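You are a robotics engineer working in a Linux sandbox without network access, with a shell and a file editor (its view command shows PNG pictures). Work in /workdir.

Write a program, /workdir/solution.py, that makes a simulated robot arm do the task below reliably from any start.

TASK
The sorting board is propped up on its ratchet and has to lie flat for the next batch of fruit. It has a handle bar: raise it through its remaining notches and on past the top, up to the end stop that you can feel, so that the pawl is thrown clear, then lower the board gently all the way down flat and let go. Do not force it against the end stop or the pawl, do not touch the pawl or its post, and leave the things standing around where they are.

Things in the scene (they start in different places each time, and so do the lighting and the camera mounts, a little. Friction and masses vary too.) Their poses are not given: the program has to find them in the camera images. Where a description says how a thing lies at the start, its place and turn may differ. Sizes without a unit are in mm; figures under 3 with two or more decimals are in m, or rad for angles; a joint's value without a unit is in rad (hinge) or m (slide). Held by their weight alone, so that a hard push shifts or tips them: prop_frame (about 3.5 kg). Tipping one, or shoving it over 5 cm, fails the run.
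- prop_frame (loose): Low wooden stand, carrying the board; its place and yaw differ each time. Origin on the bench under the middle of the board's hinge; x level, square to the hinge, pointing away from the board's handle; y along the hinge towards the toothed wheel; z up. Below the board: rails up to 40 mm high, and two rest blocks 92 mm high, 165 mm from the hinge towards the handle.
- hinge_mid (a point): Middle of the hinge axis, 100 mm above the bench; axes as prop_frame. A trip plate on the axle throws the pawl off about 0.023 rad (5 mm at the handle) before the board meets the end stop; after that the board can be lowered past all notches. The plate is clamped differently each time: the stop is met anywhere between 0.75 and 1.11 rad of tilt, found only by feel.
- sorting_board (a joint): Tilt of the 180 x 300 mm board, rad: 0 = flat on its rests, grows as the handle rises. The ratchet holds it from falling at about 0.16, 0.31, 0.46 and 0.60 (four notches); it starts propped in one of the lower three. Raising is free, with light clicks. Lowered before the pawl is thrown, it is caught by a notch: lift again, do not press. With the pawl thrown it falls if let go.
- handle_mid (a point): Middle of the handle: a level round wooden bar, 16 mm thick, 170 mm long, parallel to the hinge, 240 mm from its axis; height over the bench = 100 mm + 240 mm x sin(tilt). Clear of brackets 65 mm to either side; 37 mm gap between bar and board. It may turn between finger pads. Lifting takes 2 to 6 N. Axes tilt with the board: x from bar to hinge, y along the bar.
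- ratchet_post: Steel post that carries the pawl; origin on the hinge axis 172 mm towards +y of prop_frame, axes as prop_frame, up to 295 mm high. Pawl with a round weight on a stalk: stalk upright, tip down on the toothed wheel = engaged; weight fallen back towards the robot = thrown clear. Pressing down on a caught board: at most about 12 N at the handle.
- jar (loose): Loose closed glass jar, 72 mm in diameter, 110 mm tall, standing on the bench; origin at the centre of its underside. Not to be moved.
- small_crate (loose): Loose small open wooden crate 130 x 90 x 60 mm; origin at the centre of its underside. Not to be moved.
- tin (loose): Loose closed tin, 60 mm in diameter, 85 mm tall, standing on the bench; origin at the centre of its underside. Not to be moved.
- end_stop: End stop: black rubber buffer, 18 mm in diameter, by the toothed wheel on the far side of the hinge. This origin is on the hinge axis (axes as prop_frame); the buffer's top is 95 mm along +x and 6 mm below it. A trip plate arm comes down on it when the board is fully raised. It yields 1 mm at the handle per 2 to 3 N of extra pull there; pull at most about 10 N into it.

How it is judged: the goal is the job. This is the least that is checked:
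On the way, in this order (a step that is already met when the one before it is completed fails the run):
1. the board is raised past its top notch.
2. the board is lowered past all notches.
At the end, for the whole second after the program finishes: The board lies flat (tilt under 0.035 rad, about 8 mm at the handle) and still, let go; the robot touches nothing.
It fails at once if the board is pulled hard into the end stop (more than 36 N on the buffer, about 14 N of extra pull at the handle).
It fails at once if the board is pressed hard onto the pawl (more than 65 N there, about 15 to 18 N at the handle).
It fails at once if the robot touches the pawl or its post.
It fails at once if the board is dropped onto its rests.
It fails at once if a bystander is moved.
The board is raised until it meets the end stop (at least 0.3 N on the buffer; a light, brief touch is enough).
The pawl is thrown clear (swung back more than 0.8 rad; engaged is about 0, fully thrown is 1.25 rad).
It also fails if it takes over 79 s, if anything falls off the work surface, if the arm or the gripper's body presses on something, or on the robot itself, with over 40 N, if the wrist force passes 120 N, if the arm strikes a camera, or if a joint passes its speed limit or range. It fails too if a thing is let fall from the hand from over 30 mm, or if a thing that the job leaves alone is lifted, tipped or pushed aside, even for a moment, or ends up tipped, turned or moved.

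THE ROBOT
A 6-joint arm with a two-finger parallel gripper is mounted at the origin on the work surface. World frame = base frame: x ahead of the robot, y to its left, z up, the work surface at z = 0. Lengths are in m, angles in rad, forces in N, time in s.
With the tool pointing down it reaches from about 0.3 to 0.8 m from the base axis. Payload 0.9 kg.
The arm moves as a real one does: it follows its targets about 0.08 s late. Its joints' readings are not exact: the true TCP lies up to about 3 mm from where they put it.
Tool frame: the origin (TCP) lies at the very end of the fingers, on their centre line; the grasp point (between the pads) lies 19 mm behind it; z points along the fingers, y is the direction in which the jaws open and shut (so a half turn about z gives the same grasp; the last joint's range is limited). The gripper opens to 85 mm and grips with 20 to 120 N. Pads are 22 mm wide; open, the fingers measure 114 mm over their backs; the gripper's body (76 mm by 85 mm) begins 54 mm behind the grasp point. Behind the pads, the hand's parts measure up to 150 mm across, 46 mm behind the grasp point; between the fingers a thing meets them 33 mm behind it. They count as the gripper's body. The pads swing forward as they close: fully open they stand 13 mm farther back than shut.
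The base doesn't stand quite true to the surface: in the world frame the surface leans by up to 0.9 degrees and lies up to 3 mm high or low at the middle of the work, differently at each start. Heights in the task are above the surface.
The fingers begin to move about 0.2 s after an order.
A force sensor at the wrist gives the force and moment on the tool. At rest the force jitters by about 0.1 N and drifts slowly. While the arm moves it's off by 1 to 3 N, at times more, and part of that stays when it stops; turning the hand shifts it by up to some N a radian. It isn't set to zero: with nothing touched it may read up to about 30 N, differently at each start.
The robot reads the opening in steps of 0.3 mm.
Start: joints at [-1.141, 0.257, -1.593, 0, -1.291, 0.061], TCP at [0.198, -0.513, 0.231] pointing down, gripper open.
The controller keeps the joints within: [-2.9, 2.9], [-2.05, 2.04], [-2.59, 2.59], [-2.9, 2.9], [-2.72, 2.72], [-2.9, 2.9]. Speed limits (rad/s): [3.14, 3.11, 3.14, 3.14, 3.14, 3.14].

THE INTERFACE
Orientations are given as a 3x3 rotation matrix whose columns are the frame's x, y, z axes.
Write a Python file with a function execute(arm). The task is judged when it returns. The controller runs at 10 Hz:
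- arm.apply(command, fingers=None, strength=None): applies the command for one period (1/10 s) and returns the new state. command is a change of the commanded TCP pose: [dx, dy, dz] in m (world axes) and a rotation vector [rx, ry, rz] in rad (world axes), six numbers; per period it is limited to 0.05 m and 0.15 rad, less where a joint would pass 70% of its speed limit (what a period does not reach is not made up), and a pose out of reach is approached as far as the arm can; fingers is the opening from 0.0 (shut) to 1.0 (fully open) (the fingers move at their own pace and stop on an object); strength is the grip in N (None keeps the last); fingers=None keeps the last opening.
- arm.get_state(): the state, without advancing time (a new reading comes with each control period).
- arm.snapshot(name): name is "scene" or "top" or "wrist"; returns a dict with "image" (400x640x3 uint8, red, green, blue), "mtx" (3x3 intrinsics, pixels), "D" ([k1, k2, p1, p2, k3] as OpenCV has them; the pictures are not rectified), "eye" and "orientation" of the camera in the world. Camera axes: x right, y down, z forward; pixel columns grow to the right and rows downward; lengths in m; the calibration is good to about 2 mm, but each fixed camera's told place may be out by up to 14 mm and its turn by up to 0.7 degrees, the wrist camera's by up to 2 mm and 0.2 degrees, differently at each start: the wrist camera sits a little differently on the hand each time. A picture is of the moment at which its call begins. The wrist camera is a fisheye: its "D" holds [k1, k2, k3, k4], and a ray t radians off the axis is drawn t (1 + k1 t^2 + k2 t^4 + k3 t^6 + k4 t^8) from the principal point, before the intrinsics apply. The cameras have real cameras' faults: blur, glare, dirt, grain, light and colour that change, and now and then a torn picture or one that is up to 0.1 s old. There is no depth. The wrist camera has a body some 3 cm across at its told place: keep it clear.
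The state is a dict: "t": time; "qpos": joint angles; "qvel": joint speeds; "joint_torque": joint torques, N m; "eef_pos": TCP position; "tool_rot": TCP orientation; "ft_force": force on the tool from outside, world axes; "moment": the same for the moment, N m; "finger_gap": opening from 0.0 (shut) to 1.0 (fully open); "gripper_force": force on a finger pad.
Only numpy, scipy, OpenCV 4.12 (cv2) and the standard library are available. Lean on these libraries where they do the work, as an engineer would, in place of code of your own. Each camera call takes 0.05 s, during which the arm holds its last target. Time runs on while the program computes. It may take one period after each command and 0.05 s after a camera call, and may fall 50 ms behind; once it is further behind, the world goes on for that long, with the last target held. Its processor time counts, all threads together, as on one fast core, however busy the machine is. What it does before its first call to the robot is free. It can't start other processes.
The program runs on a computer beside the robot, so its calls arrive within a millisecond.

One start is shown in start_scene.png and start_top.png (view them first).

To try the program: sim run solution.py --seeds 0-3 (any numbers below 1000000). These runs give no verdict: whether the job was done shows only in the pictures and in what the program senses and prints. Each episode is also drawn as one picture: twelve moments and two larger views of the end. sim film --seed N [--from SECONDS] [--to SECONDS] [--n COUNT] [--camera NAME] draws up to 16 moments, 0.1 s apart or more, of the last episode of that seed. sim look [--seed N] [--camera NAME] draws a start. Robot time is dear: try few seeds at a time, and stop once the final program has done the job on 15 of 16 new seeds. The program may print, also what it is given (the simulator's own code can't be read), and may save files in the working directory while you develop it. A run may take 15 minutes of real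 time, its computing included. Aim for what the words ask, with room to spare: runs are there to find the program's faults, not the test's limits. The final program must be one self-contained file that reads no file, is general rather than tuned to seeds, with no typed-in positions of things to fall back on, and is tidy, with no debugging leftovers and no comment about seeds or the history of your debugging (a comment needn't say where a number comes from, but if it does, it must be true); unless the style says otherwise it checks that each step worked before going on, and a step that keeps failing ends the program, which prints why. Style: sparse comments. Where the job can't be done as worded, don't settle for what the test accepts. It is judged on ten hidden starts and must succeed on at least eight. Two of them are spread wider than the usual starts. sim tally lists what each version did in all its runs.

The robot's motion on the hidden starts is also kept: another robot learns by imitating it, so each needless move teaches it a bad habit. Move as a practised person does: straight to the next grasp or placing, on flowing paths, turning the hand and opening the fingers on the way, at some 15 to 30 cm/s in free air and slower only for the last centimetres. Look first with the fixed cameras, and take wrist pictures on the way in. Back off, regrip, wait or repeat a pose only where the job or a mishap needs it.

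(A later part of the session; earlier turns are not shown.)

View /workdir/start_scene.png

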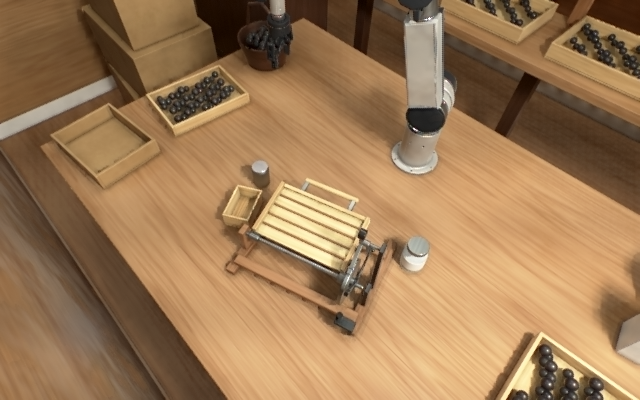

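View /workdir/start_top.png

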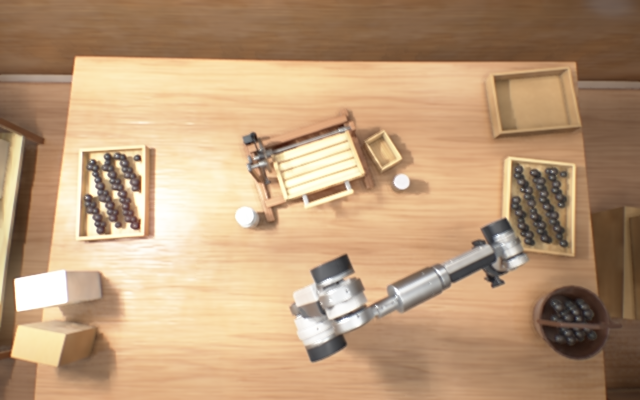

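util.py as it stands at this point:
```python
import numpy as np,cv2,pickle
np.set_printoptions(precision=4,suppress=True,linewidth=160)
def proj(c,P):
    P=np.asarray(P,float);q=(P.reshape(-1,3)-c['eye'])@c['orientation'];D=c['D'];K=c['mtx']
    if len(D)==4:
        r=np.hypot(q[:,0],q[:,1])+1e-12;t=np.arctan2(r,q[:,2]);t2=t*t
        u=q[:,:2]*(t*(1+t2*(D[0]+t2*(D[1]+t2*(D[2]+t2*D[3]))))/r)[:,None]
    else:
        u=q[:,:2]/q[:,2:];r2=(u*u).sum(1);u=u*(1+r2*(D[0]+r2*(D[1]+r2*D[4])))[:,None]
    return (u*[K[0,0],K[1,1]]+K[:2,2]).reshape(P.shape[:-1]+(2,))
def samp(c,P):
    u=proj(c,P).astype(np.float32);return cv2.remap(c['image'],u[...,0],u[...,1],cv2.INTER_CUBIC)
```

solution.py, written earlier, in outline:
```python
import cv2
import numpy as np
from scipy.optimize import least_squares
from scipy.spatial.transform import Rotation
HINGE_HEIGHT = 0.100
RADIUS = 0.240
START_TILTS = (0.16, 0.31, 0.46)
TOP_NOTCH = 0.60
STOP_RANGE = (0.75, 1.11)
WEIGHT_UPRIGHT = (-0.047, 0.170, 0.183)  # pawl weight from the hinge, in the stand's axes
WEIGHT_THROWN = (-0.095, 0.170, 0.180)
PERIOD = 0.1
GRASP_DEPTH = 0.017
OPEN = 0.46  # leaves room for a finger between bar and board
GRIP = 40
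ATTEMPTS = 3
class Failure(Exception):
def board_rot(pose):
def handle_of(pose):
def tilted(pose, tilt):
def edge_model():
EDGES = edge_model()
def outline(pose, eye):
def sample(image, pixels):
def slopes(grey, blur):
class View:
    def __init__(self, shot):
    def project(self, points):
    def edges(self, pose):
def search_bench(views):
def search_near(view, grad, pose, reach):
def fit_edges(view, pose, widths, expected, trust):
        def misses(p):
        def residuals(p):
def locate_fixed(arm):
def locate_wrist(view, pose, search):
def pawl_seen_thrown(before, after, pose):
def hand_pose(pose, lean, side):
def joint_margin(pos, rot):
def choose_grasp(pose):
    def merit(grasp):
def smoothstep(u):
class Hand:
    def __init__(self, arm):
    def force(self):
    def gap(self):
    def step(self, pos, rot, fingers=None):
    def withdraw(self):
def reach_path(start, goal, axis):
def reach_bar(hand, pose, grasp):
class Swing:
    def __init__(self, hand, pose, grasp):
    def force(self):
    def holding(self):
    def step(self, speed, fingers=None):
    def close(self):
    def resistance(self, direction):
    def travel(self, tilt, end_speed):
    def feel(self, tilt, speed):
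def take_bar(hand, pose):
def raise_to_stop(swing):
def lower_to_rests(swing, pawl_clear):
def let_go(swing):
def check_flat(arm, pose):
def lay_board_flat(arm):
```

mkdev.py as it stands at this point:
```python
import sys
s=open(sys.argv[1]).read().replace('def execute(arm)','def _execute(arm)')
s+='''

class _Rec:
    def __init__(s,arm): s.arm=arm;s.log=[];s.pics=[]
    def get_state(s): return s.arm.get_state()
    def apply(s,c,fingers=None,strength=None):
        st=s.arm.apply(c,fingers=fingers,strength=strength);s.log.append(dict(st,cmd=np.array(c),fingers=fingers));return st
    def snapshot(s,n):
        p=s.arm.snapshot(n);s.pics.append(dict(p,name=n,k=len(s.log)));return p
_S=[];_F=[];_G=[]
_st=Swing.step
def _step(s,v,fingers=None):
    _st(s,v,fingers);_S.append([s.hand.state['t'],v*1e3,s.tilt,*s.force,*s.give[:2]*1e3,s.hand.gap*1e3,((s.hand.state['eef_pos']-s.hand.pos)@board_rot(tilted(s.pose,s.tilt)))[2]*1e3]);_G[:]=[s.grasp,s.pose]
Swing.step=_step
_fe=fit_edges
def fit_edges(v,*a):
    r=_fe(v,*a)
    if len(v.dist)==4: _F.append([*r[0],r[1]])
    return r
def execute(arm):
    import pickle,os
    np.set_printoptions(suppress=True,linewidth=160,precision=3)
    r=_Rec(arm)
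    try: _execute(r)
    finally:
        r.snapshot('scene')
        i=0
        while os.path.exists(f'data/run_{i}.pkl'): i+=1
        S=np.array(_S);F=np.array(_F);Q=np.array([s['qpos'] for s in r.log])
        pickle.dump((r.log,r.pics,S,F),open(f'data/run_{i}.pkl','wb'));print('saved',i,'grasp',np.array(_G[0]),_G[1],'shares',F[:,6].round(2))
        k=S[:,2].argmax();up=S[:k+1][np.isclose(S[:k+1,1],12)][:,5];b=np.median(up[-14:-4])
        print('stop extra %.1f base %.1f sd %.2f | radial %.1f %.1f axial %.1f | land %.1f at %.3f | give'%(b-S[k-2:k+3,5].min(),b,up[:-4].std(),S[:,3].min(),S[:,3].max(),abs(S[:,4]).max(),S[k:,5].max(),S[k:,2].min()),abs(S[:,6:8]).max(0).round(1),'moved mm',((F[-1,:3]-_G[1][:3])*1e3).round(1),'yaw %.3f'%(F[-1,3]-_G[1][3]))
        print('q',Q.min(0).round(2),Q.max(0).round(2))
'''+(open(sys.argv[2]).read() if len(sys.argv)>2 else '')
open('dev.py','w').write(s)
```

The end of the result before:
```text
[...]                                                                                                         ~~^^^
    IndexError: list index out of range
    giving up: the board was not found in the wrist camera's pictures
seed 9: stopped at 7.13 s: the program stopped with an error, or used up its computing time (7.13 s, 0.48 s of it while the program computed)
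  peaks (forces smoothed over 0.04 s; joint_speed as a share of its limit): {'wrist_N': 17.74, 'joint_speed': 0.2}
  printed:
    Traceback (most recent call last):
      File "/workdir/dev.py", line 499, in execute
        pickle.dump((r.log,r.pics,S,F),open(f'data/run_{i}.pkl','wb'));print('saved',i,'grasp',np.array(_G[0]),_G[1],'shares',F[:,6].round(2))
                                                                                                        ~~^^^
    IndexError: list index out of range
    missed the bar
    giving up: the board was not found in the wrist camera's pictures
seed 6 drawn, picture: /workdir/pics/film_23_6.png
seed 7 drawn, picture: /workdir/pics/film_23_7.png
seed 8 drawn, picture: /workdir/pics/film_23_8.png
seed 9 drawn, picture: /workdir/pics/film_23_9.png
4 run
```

```bash
cd /workdir; ls data/run*; cat > show.py <<'E'
import sys,pickle
from solution import *
np.set_printoptions(precision=4,suppress=True,linewidth=160)
L=[]
for i in sys.argv[1:]:
    log,pics,S,F=pickle.load(open(f'data/run_{i}.pkl','rb'))
    W=[p for p in pics if p['name']=='wrist'];print(i);print(F)
    for j in (0,1,2,4):
        v=View(W[j]);u=v.edges(F[j,:6])[1];im=cv2.resize(W[j]['image'][:360,180:460,::-1],None,fx=1.7,fy=1.7,interpolation=cv2.INTER_CUBIC)
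        for p in ((u-[180,0]+.5)*1.7).astype(int): cv2.circle(im,p.tolist(),1,(255,0,0),-1)
        L.append(im)
cv2.imwrite('z1.png',np.vstack([np.hstack(L[i:i+4]) for i in range(0,len(L),4)]))
E
python3 show.py 2 3 4
```

View /workdir/z1.png

```text
data/run_0.pkl
data/run_1.pkl
data/run_2.pkl
data/run_3.pkl
data/run_4.pkl
data/run_5.pkl
2
[[ 0.6479 -0.0905  0.0979 -0.3048  0.3125 -0.0013  0.307 ]
 [ 0.6465 -0.0943  0.1018 -0.316   0.3117 -0.0011  0.3349]
 [ 0.6446 -0.0936  0.1017 -0.3006  0.3105 -0.0017  0.4047]
 [ 0.6328 -0.0863  0.1042 -0.3041  0.4638 -0.0006  0.3302]
 [ 0.6326 -0.0879  0.1042 -0.3155  0.465  -0.0051  0.3395]
 [ 0.6332 -0.0875  0.1028 -0.3062  0.4641 -0.0018  0.3767]
 [ 0.6332 -0.0876  0.1032 -0.3073  0.4639 -0.0027  0.3535]
 [ 0.6332 -0.0877  0.1033 -0.3083  0.4647 -0.0029  0.3535]
 [ 0.6332 -0.0877  0.1031 -0.3081  0.4646 -0.0023  0.3581]
 [ 0.6332 -0.0877  0.1032 -0.3076  0.4643 -0.0023  0.3628]
 [ 0.6344 -0.0909  0.099  -0.3189  0.4634 -0.0029  0.4   ]]
3
[[ 0.6328  0.0221  0.0964  0.628   0.3146 -0.0017  0.5628]
 [ 0.6335  0.0215  0.0953  0.6286  0.3117 -0.0018  0.5163]
 [ 0.6351  0.0215  0.0933  0.6241  0.3126 -0.0006  0.4465]
 [ 0.6343  0.0211  0.0951  0.6238  0.3144  0.0003  0.4558]
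 [ 0.6333  0.0212  0.0967  0.6262  0.315  -0.001   0.386 ]
 [ 0.6352  0.0213  0.0959  0.6238  0.3165 -0.0012  0.4186]
 [ 0.6304  0.0206  0.0987  0.6303  0.3139 -0.0026  0.3767]
 [ 0.633   0.0204  0.0962  0.622   0.3119 -0.      0.4372]
 [ 0.6322  0.0207  0.0974  0.6259  0.3139  0.0001  0.3488]
 [ 0.6332  0.0202  0.0969  0.6244  0.3114  0.0002  0.3488]
 [ 0.6322  0.0214  0.0979  0.6328  0.3118 -0.0021  0.3628]
 [ 0.6306  0.021   0.0998  0.6315  0.314  -0.0034  0.3442]
 [ 0.629   0.0215  0.1012  0.6368  0.3128 -0.0028  0.3163]
 [ 0.6294  0.0211  0.1006  0.6354  0.3126 -0.0026  0.3535]
 [ 0.6293  0.0209  0.1008  0.6336  0.3137 -0.0021  0.3442]
 [ 0.6288  0.0212  0.1013  0.637   0.3134 -0.0028  0.3488]]
4
[[ 0.7078  0.0233  0.0968  0.0597  0.4612  0.0019  0.4558]
 [ 0.7072  0.0235  0.098   0.0538  0.4612  0.0003  0.4744]
 [ 0.7065  0.0234  0.0977  0.0528  0.466   0.0007  0.4558]
 [ 0.7065  0.0232  0.0989  0.0466  0.4604 -0.0018  0.4651]
 [ 0.707   0.0232  0.0979  0.0531  0.4586  0.0017  0.4884]
 [ 0.7063  0.0231  0.0989  0.0493  0.4607 -0.0017  0.5023]
 [ 0.705   0.0233  0.0963  0.0529  0.024  -0.0007  0.7442]]
```

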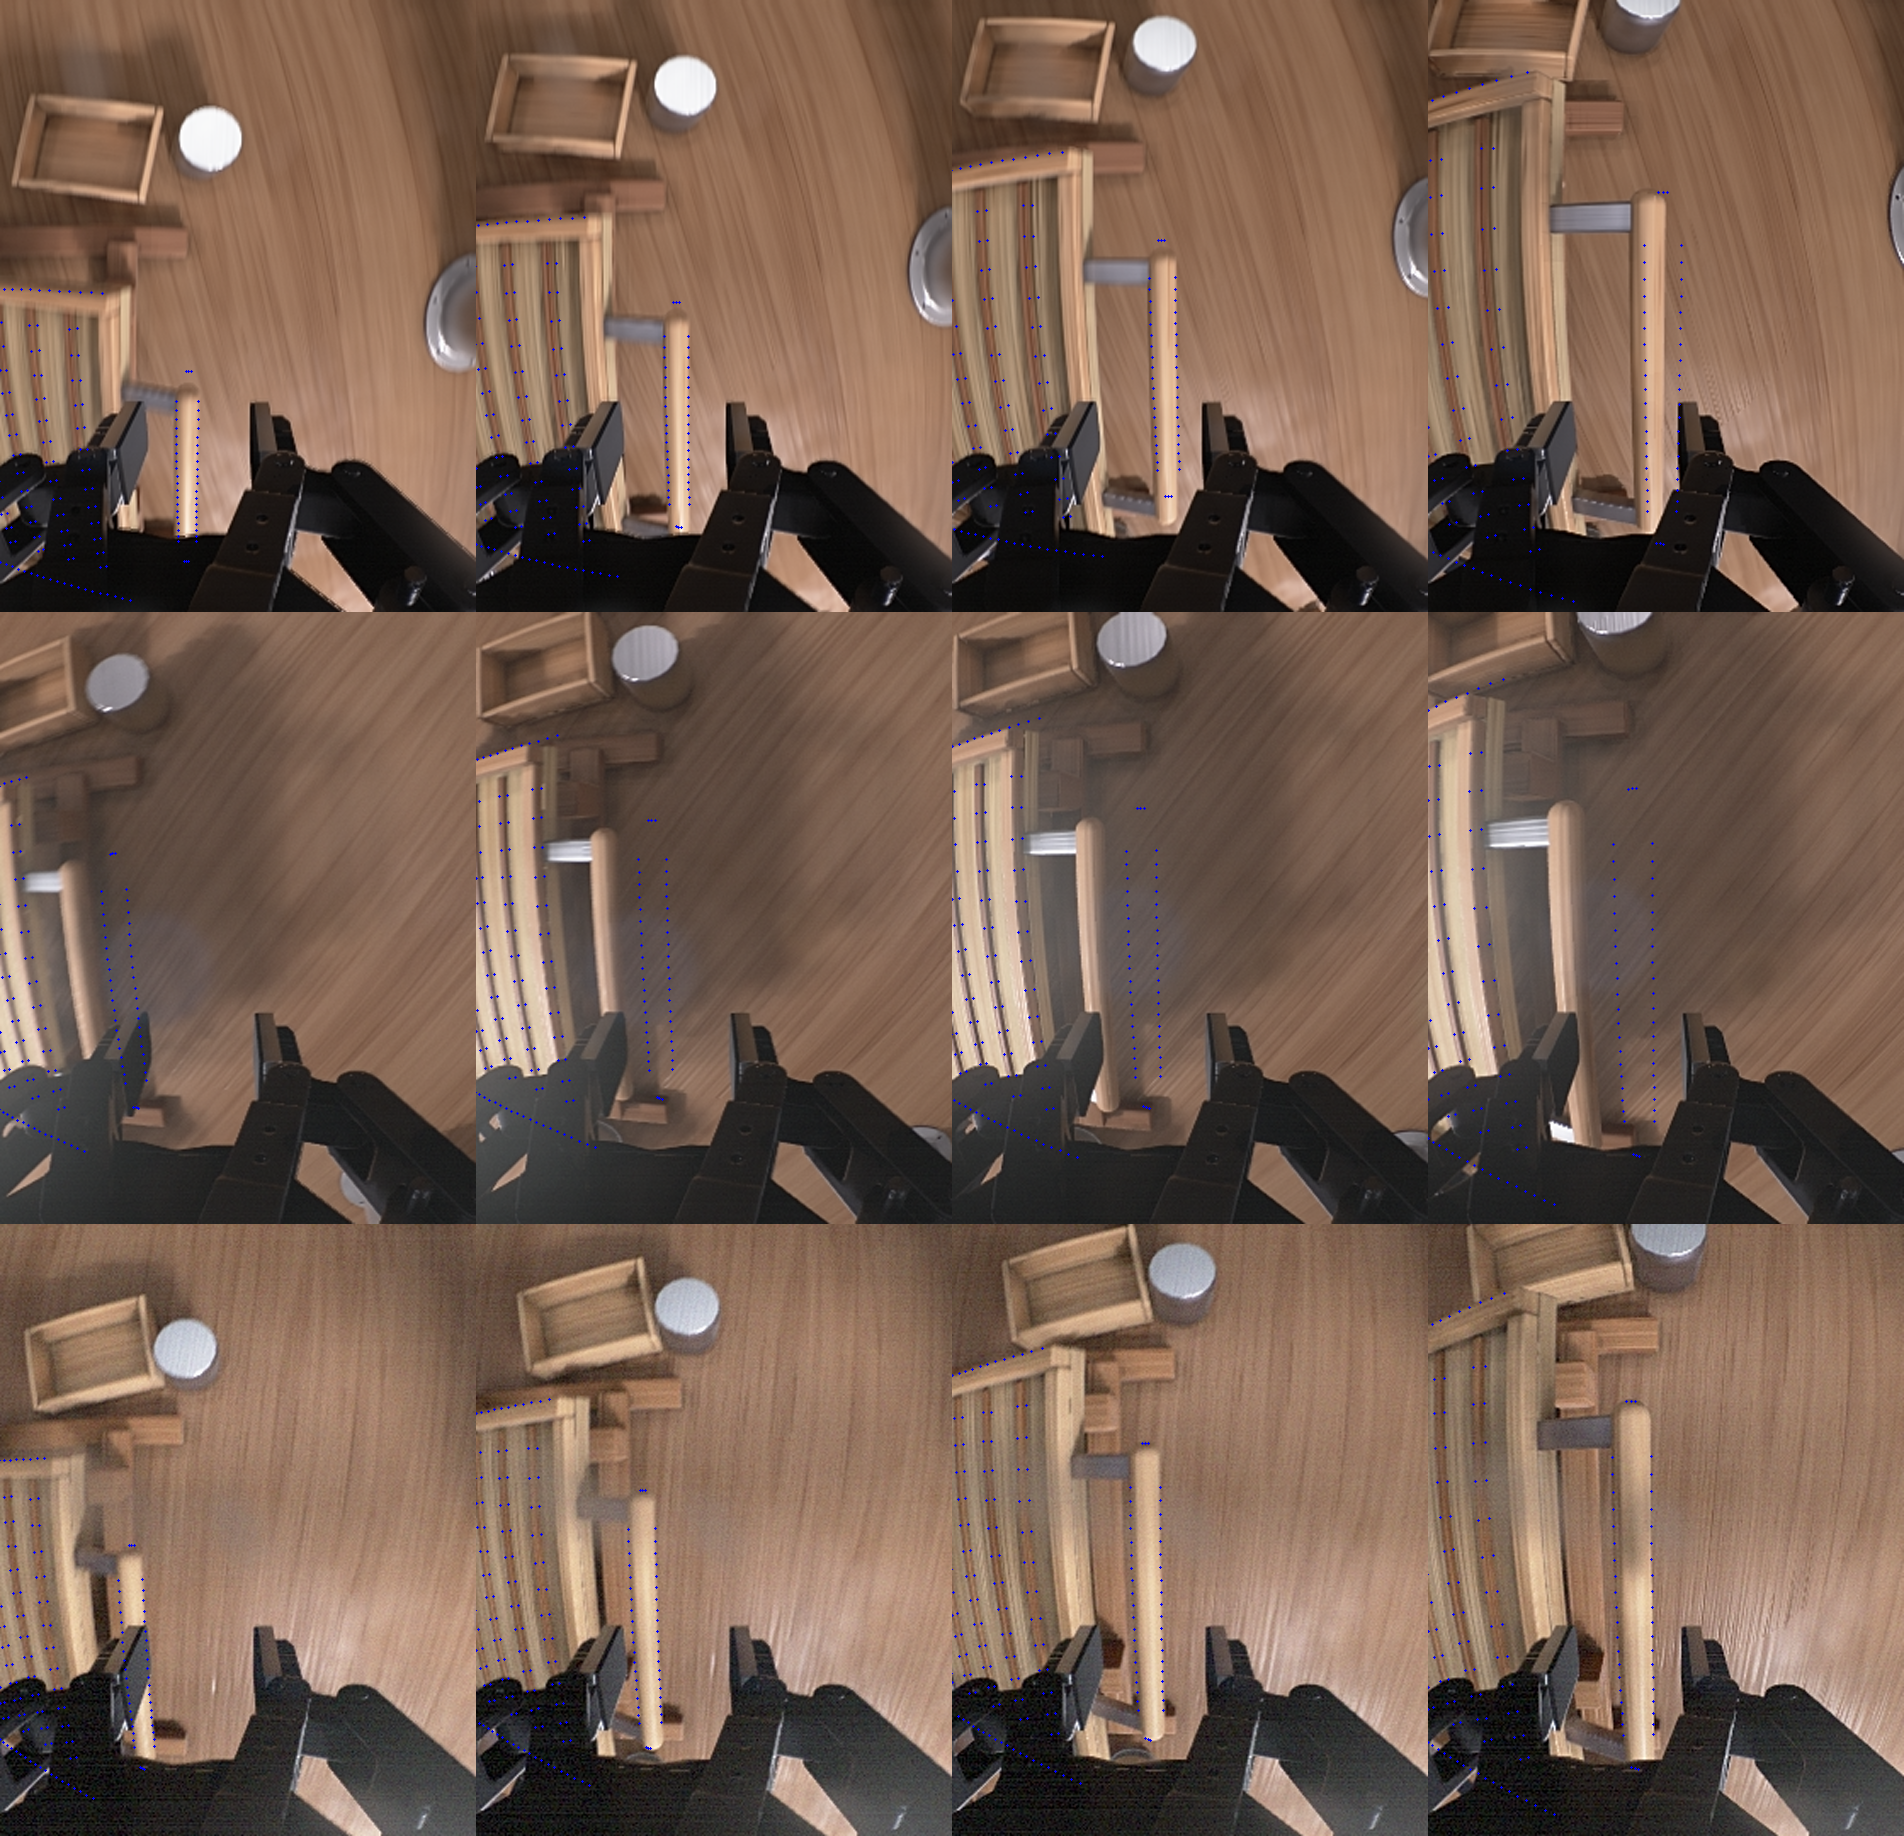

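```bash
cd /workdir; python3 -c "
from util import *
L=[]
for i in (2,3,4,5):
    log,pics,S,F=pickle.load(open(f'data/run_{i}.pkl','rb'))
    im=[p for p in pics if p['name']=='wrist'][3]['image'][:320,90:400].astype(np.float32)
    R=[im[...,::-1]]
    for w in ([.15,.6,.25],[-.5,1,0],[-.5,1,-.25],[-.3,1,-.5]):
        g=cv2.GaussianBlur(im@np.float32(w),(0,0),.7);a,b=np.percentile(g,[8,99]);R.append(np.dstack([np.clip((g-a)/(b-a)*255,0,255)]*3))
    L.append(np.hstack(R))
    if i in (4,5):
        np.set_printoptions(precision=2);k=S[:,2].argmax();print(S[:22]);print(S[k-4:k+8]);print(S[-16:])
cv2.imwrite('z1.png',cv2.resize(np.vstack(L),None,fx=1.2,fy=1.2))"
```

View /workdir/z1.png

```text
[[  4.62   0.     0.46  -0.09  -0.23  -0.05  -0.    -0.01  23.9    0.15]
 [  4.72   0.     0.46  -0.14  -0.15   0.19  -0.    -0.01  23.9    0.13]
 [  4.82   0.     0.46  -0.18  -0.15   0.2   -0.01  -0.01  18.7    0.13]
 [  4.92   0.     0.46  -0.    -0.28   0.71  -0.02  -0.02  15.59   0.61]
 [  5.02   0.     0.46   1.55  -0.09   0.92  -0.02  -0.02  14.55   0.61]
 [  5.12  25.     0.47   9.27  -0.21  -0.49   0.04  -0.02  14.55  -1.65]
 [  5.22  50.     0.49   7.77   0.44  -3.47   0.42  -0.02  14.55  -4.37]
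 [  5.32  75.     0.52   6.7   -2.5   -2.83   0.73  -0.02  14.55  -6.44]
 [  5.42 100.     0.56   5.45  -4.68  -2.91   0.99  -0.05  14.55  -8.31]
 [  5.52  96.62   0.61   1.1   -4.87  -1.84   1.21  -0.12  14.55  -8.42]
 [  5.62  78.67   0.64  -1.66  -3.1   -1.48   1.26  -0.2   14.55  -7.72]
 [  5.72  61.17   0.66  -3.07  -3.02  -1.85   1.19  -0.24  14.55  -6.74]
 [  5.82  44.36   0.68  -3.05  -3.33  -2.23   1.07  -0.29  14.55  -5.6 ]
 [  5.92  28.66   0.69  -3.14  -3.23  -2.19   0.94  -0.34  14.55  -4.19]
 [  6.02  14.95   0.7   -4.    -1.82  -2.61   0.82  -0.39  14.55  -2.35]
 [  6.12  12.     0.71  -3.4   -0.28  -2.61   0.66  -0.42  14.55  -1.42]
 [  6.22  12.     0.71  -2.52   1.21  -2.38   0.52  -0.42  14.55  -0.86]
 [  6.32  12.     0.72  -2.1    2.53  -2.59   0.42  -0.4   14.55  -0.64]
 [  6.42  12.     0.72  -2.52   3.25  -2.85   0.34  -0.36  14.55  -0.56]
 [  6.52  12.     0.73  -2.2    4.05  -3.21   0.24  -0.31  14.55  -0.49]
 [  6.62  12.     0.73  -1.42   3.67  -3.02   0.15  -0.25  14.55  -0.44]
 [  6.72  12.     0.74  -0.93   4.54  -3.12   0.09  -0.2   14.55  -0.42]]
[[   9.42   12.      0.87    0.13   -0.68   -2.32    0.5     1.28   14.55   -0.33]
 [   9.52   12.      0.88   -0.42   -0.97   -2.48    0.51    1.27   14.55   -0.33]
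 [   9.62   12.      0.88   -0.4    -1.04   -2.96    0.49    1.25   14.55   -0.39]
 [   9.72   12.      0.89   -0.08   -1.32   -4.97    0.48    1.24   14.55   -0.68]
 [   9.82   12.      0.89   -0.31   -1.51   -6.66    0.47    1.22   14.55   -0.9 ]
 [   9.92  -15.      0.88   -2.48   -1.07   -6.92    0.46    1.19   14.55    0.83]
 [  10.07  -40.      0.87  -11.75    1.01   -0.79    0.36    1.18   14.55    2.38]
 [  10.17  -65.      0.84  -10.36    1.22    0.19   -0.11    1.19   14.55    4.52]
 [  10.27  -90.      0.8    -8.16    2.61   -0.03   -0.52    1.21   14.55    6.42]
 [  10.37 -115.      0.75   -7.13    4.22   -0.95   -0.85    1.25   14.55    8.13]
 [  10.47 -140.      0.7    -6.04    3.29    0.11   -1.13    1.31   14.55    9.81]
 [  10.57 -150.      0.63   -3.58   -0.31   -0.2    -1.38    1.36   14.55   10.65]]
[[ 11.87 -24.96   0.04   1.45   2.94  -1.96  -1.6    1.44  14.55   2.  ]
 [ 11.97 -11.98   0.04   2.98  -0.08  -2.07  -1.54   1.48  14.55   1.31]
 [ 12.07  -7.     0.03   4.04  -2.87  -2.03  -1.42   1.48  14.55   1.46]
 [ 12.17  -7.     0.03   4.49  -4.23  -2.23  -1.26   1.44  14.55   1.69]
 [ 12.27  -7.     0.03   3.62  -3.93  -2.17  -1.08   1.37  14.55   1.83]
 [ 12.37  -7.     0.02   3.29  -3.91  -1.84  -0.93   1.31  14.55   1.94]
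 [ 12.47  -7.     0.02   3.48  -4.48  -1.92  -0.8    1.26  14.55   2.01]
 [ 12.57  -7.     0.02   3.03  -4.17  -1.92  -0.66   1.19  14.55   2.14]
 [ 12.67  -7.     0.01   2.33  -4.82  -2.22  -0.54   1.13  14.55   2.26]
 [ 12.77  -7.     0.01   2.38  -5.17  -2.41  -0.45   1.05  14.55   2.38]
 [ 12.87  -7.     0.01   1.48  -4.23  -2.58  -0.35   0.98  14.55   2.53]
 [ 12.97  -7.     0.01   1.4   -4.99  -2.26  -0.29   0.91  14.55   2.44]
 [ 13.07  -7.     0.     1.69  -5.15  -2.58  -0.24   0.84  14.55   2.08]
 [ 13.17  -7.     0.    -8.87  -3.47  14.32  -0.17   0.76  14.55   2.3 ]
 [ 13.27   7.16   0.   -12.68  -3.29  20.41  -0.53   0.71  14.55   1.54]
 [ 13.37  10.     0.01  -6.54  -2.95  18.57  -1.03   0.66  14.55   0.57]]
[[  4.71   0.     0.16   0.03   0.2    0.11  -0.02   0.    23.9    0.33]
 [  4.81   0.     0.16  -0.07   0.34   0.34  -0.01   0.01  23.9    0.26]
 [  4.91   0.     0.16  -0.05   0.19   0.32  -0.02   0.01  18.7    0.24]
 [  5.01   0.     0.16  -1.04  -2.4    1.35  -0.02   0.01  15.59   0.04]
 [  5.11   0.     0.16  -1.15  -2.46   1.42  -0.06  -0.02  14.55   0.05]
 [  5.21  25.     0.17   4.02  -1.07  -0.37  -0.11  -0.06  14.55  -2.31]
 [  5.31  50.     0.2    7.41  -2.49  -3.42   0.05  -0.08  14.55  -3.96]
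 [  5.41  75.     0.23   6.36  -1.57  -3.25   0.35  -0.11  14.55  -5.75]
 [  5.51 100.     0.27   4.06  -1.57  -2.77   0.6   -0.14  14.55  -7.7 ]
 [  5.61 125.     0.32   4.08  -1.9   -4.16   0.77  -0.16  14.55  -9.62]
 [  5.71 150.     0.38   2.95  -2.73  -3.44   0.93  -0.19  14.55 -11.52]
 [  5.81 150.     0.45  -0.05  -3.26  -3.22   1.05  -0.23  14.55 -11.79]
 [  5.91 138.35   0.5   -2.15  -3.18  -3.22   1.05  -0.28  14.55 -11.31]
 [  6.01 119.79   0.55  -3.62  -3.07  -2.34   0.96  -0.33  14.55 -10.26]
 [  6.11 101.44   0.6   -3.55  -3.67  -2.72   0.82  -0.37  14.55  -9.11]
 [  6.21  83.4    0.63  -4.4   -3.1   -2.72   0.67  -0.43  14.55  -7.89]
 [  6.31  65.76   0.66  -4.49  -3.51  -2.42   0.5   -0.47  14.55  -6.66]
 [  6.41  48.74   0.68  -3.73  -3.6   -2.19   0.32  -0.53  14.55  -5.45]
 [  6.51  32.68   0.69  -3.85  -3.41  -2.24   0.17  -0.58  14.55  -4.34]
 [  6.61  18.31   0.7   -3.36  -3.04  -1.29   0.01  -0.63  14.55  -3.31]
 [  6.71  12.     0.7   -2.69  -2.77  -2.28  -0.12  -0.68  14.55  -2.61]
 [  6.81  12.     0.71  -2.83  -3.35  -2.26  -0.23  -0.72  14.55  -1.94]]
[[  14.51   12.      1.09   -0.29    0.6    -2.16   -1.65    0.18   14.55   -0.29]
 [  14.61   12.      1.1     0.11    0.58   -2.52   -1.66    0.19   14.55   -0.29]
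 [  14.71   12.      1.1    -0.34    0.26   -2.68   -1.66    0.2    14.55   -0.29]
 [  14.81   12.      1.11   -0.63    0.09   -4.58   -1.67    0.2    14.55   -0.43]
 [  14.91   12.      1.11   -0.96   -0.32   -5.78   -1.7     0.21   14.55   -0.59]
 [  15.01  -15.      1.11   -2.06   -0.13   -6.51   -1.74    0.2    14.55    1.3 ]
 [  15.16  -40.      1.09  -10.68    3.82   -2.53   -1.82    0.2    14.55    3.93]
 [  15.26  -65.      1.06  -10.11    4.72    0.11   -2.24    0.26   14.55    6.36]
 [  15.36  -90.      1.03   -7.79    2.99    0.37   -2.65    0.33   14.55    8.32]
 [  15.46 -115.      0.98   -6.35    2.16   -0.05   -2.96    0.37   14.55   10.04]
 [  15.56 -140.      0.92   -5.4    -0.17   -0.03   -3.21    0.4    14.55   11.76]
 [  15.66 -150.      0.86   -3.09   -2.17   -0.11   -3.43    0.4    14.55   12.47]]
[[ 17.16 -49.92   0.06   3.3   -0.7   -0.78  -2.72  -0.04  14.55   4.  ]
 [ 17.26 -33.78   0.05   4.65   0.35  -1.66  -2.59  -0.05  14.55   2.72]
 [ 17.36 -19.26   0.04   6.86  -0.21  -1.81  -2.41  -0.04  14.55   1.98]
 [ 17.46  -7.76   0.03   6.42  -0.5   -2.37  -2.13  -0.05  14.55   1.39]
 [ 17.56  -7.     0.03   4.55   0.09  -2.08  -1.88  -0.05  14.55   1.37]
 [ 17.66  -7.     0.03   5.13   0.54  -1.94  -1.69  -0.05  14.55   1.26]
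 [ 17.76  -7.     0.03   5.96   0.59  -2.13  -1.49  -0.04  14.55   1.15]
 [ 17.86  -7.     0.02   5.03   0.41  -2.29  -1.25  -0.03  14.55   1.25]
 [ 17.96  -7.     0.02   4.54   0.83  -1.82  -1.05  -0.03  14.55   1.3 ]
 [ 18.06  -7.     0.02   4.88   0.93  -1.76  -0.87  -0.02  14.55   1.24]
 [ 18.16  -7.     0.01   4.79   0.87  -1.95  -0.67  -0.    14.55   1.25]
 [ 18.26  -7.     0.01   4.54   1.04  -1.86  -0.48   0.01  14.55   1.33]
 [ 18.36  -7.     0.01   3.8    1.07  -1.87  -0.3    0.03  14.55   1.37]
 [ 18.46  -7.     0.01   1.39   0.36   5.05  -0.15   0.04  14.55   1.54]
 [ 18.56   2.52   0.01   0.49  -1.05   7.53  -0.09   0.05  14.55   1.27]
 [ 18.66   3.77   0.01   0.46  -1.16   7.54  -0.07   0.03  14.55   0.86]]
[ WARN:0@0.228] global loadsave.cpp:1063 imwrite_ Unsupported depth image for selected encoder is fallbacked to CV_8U.
```

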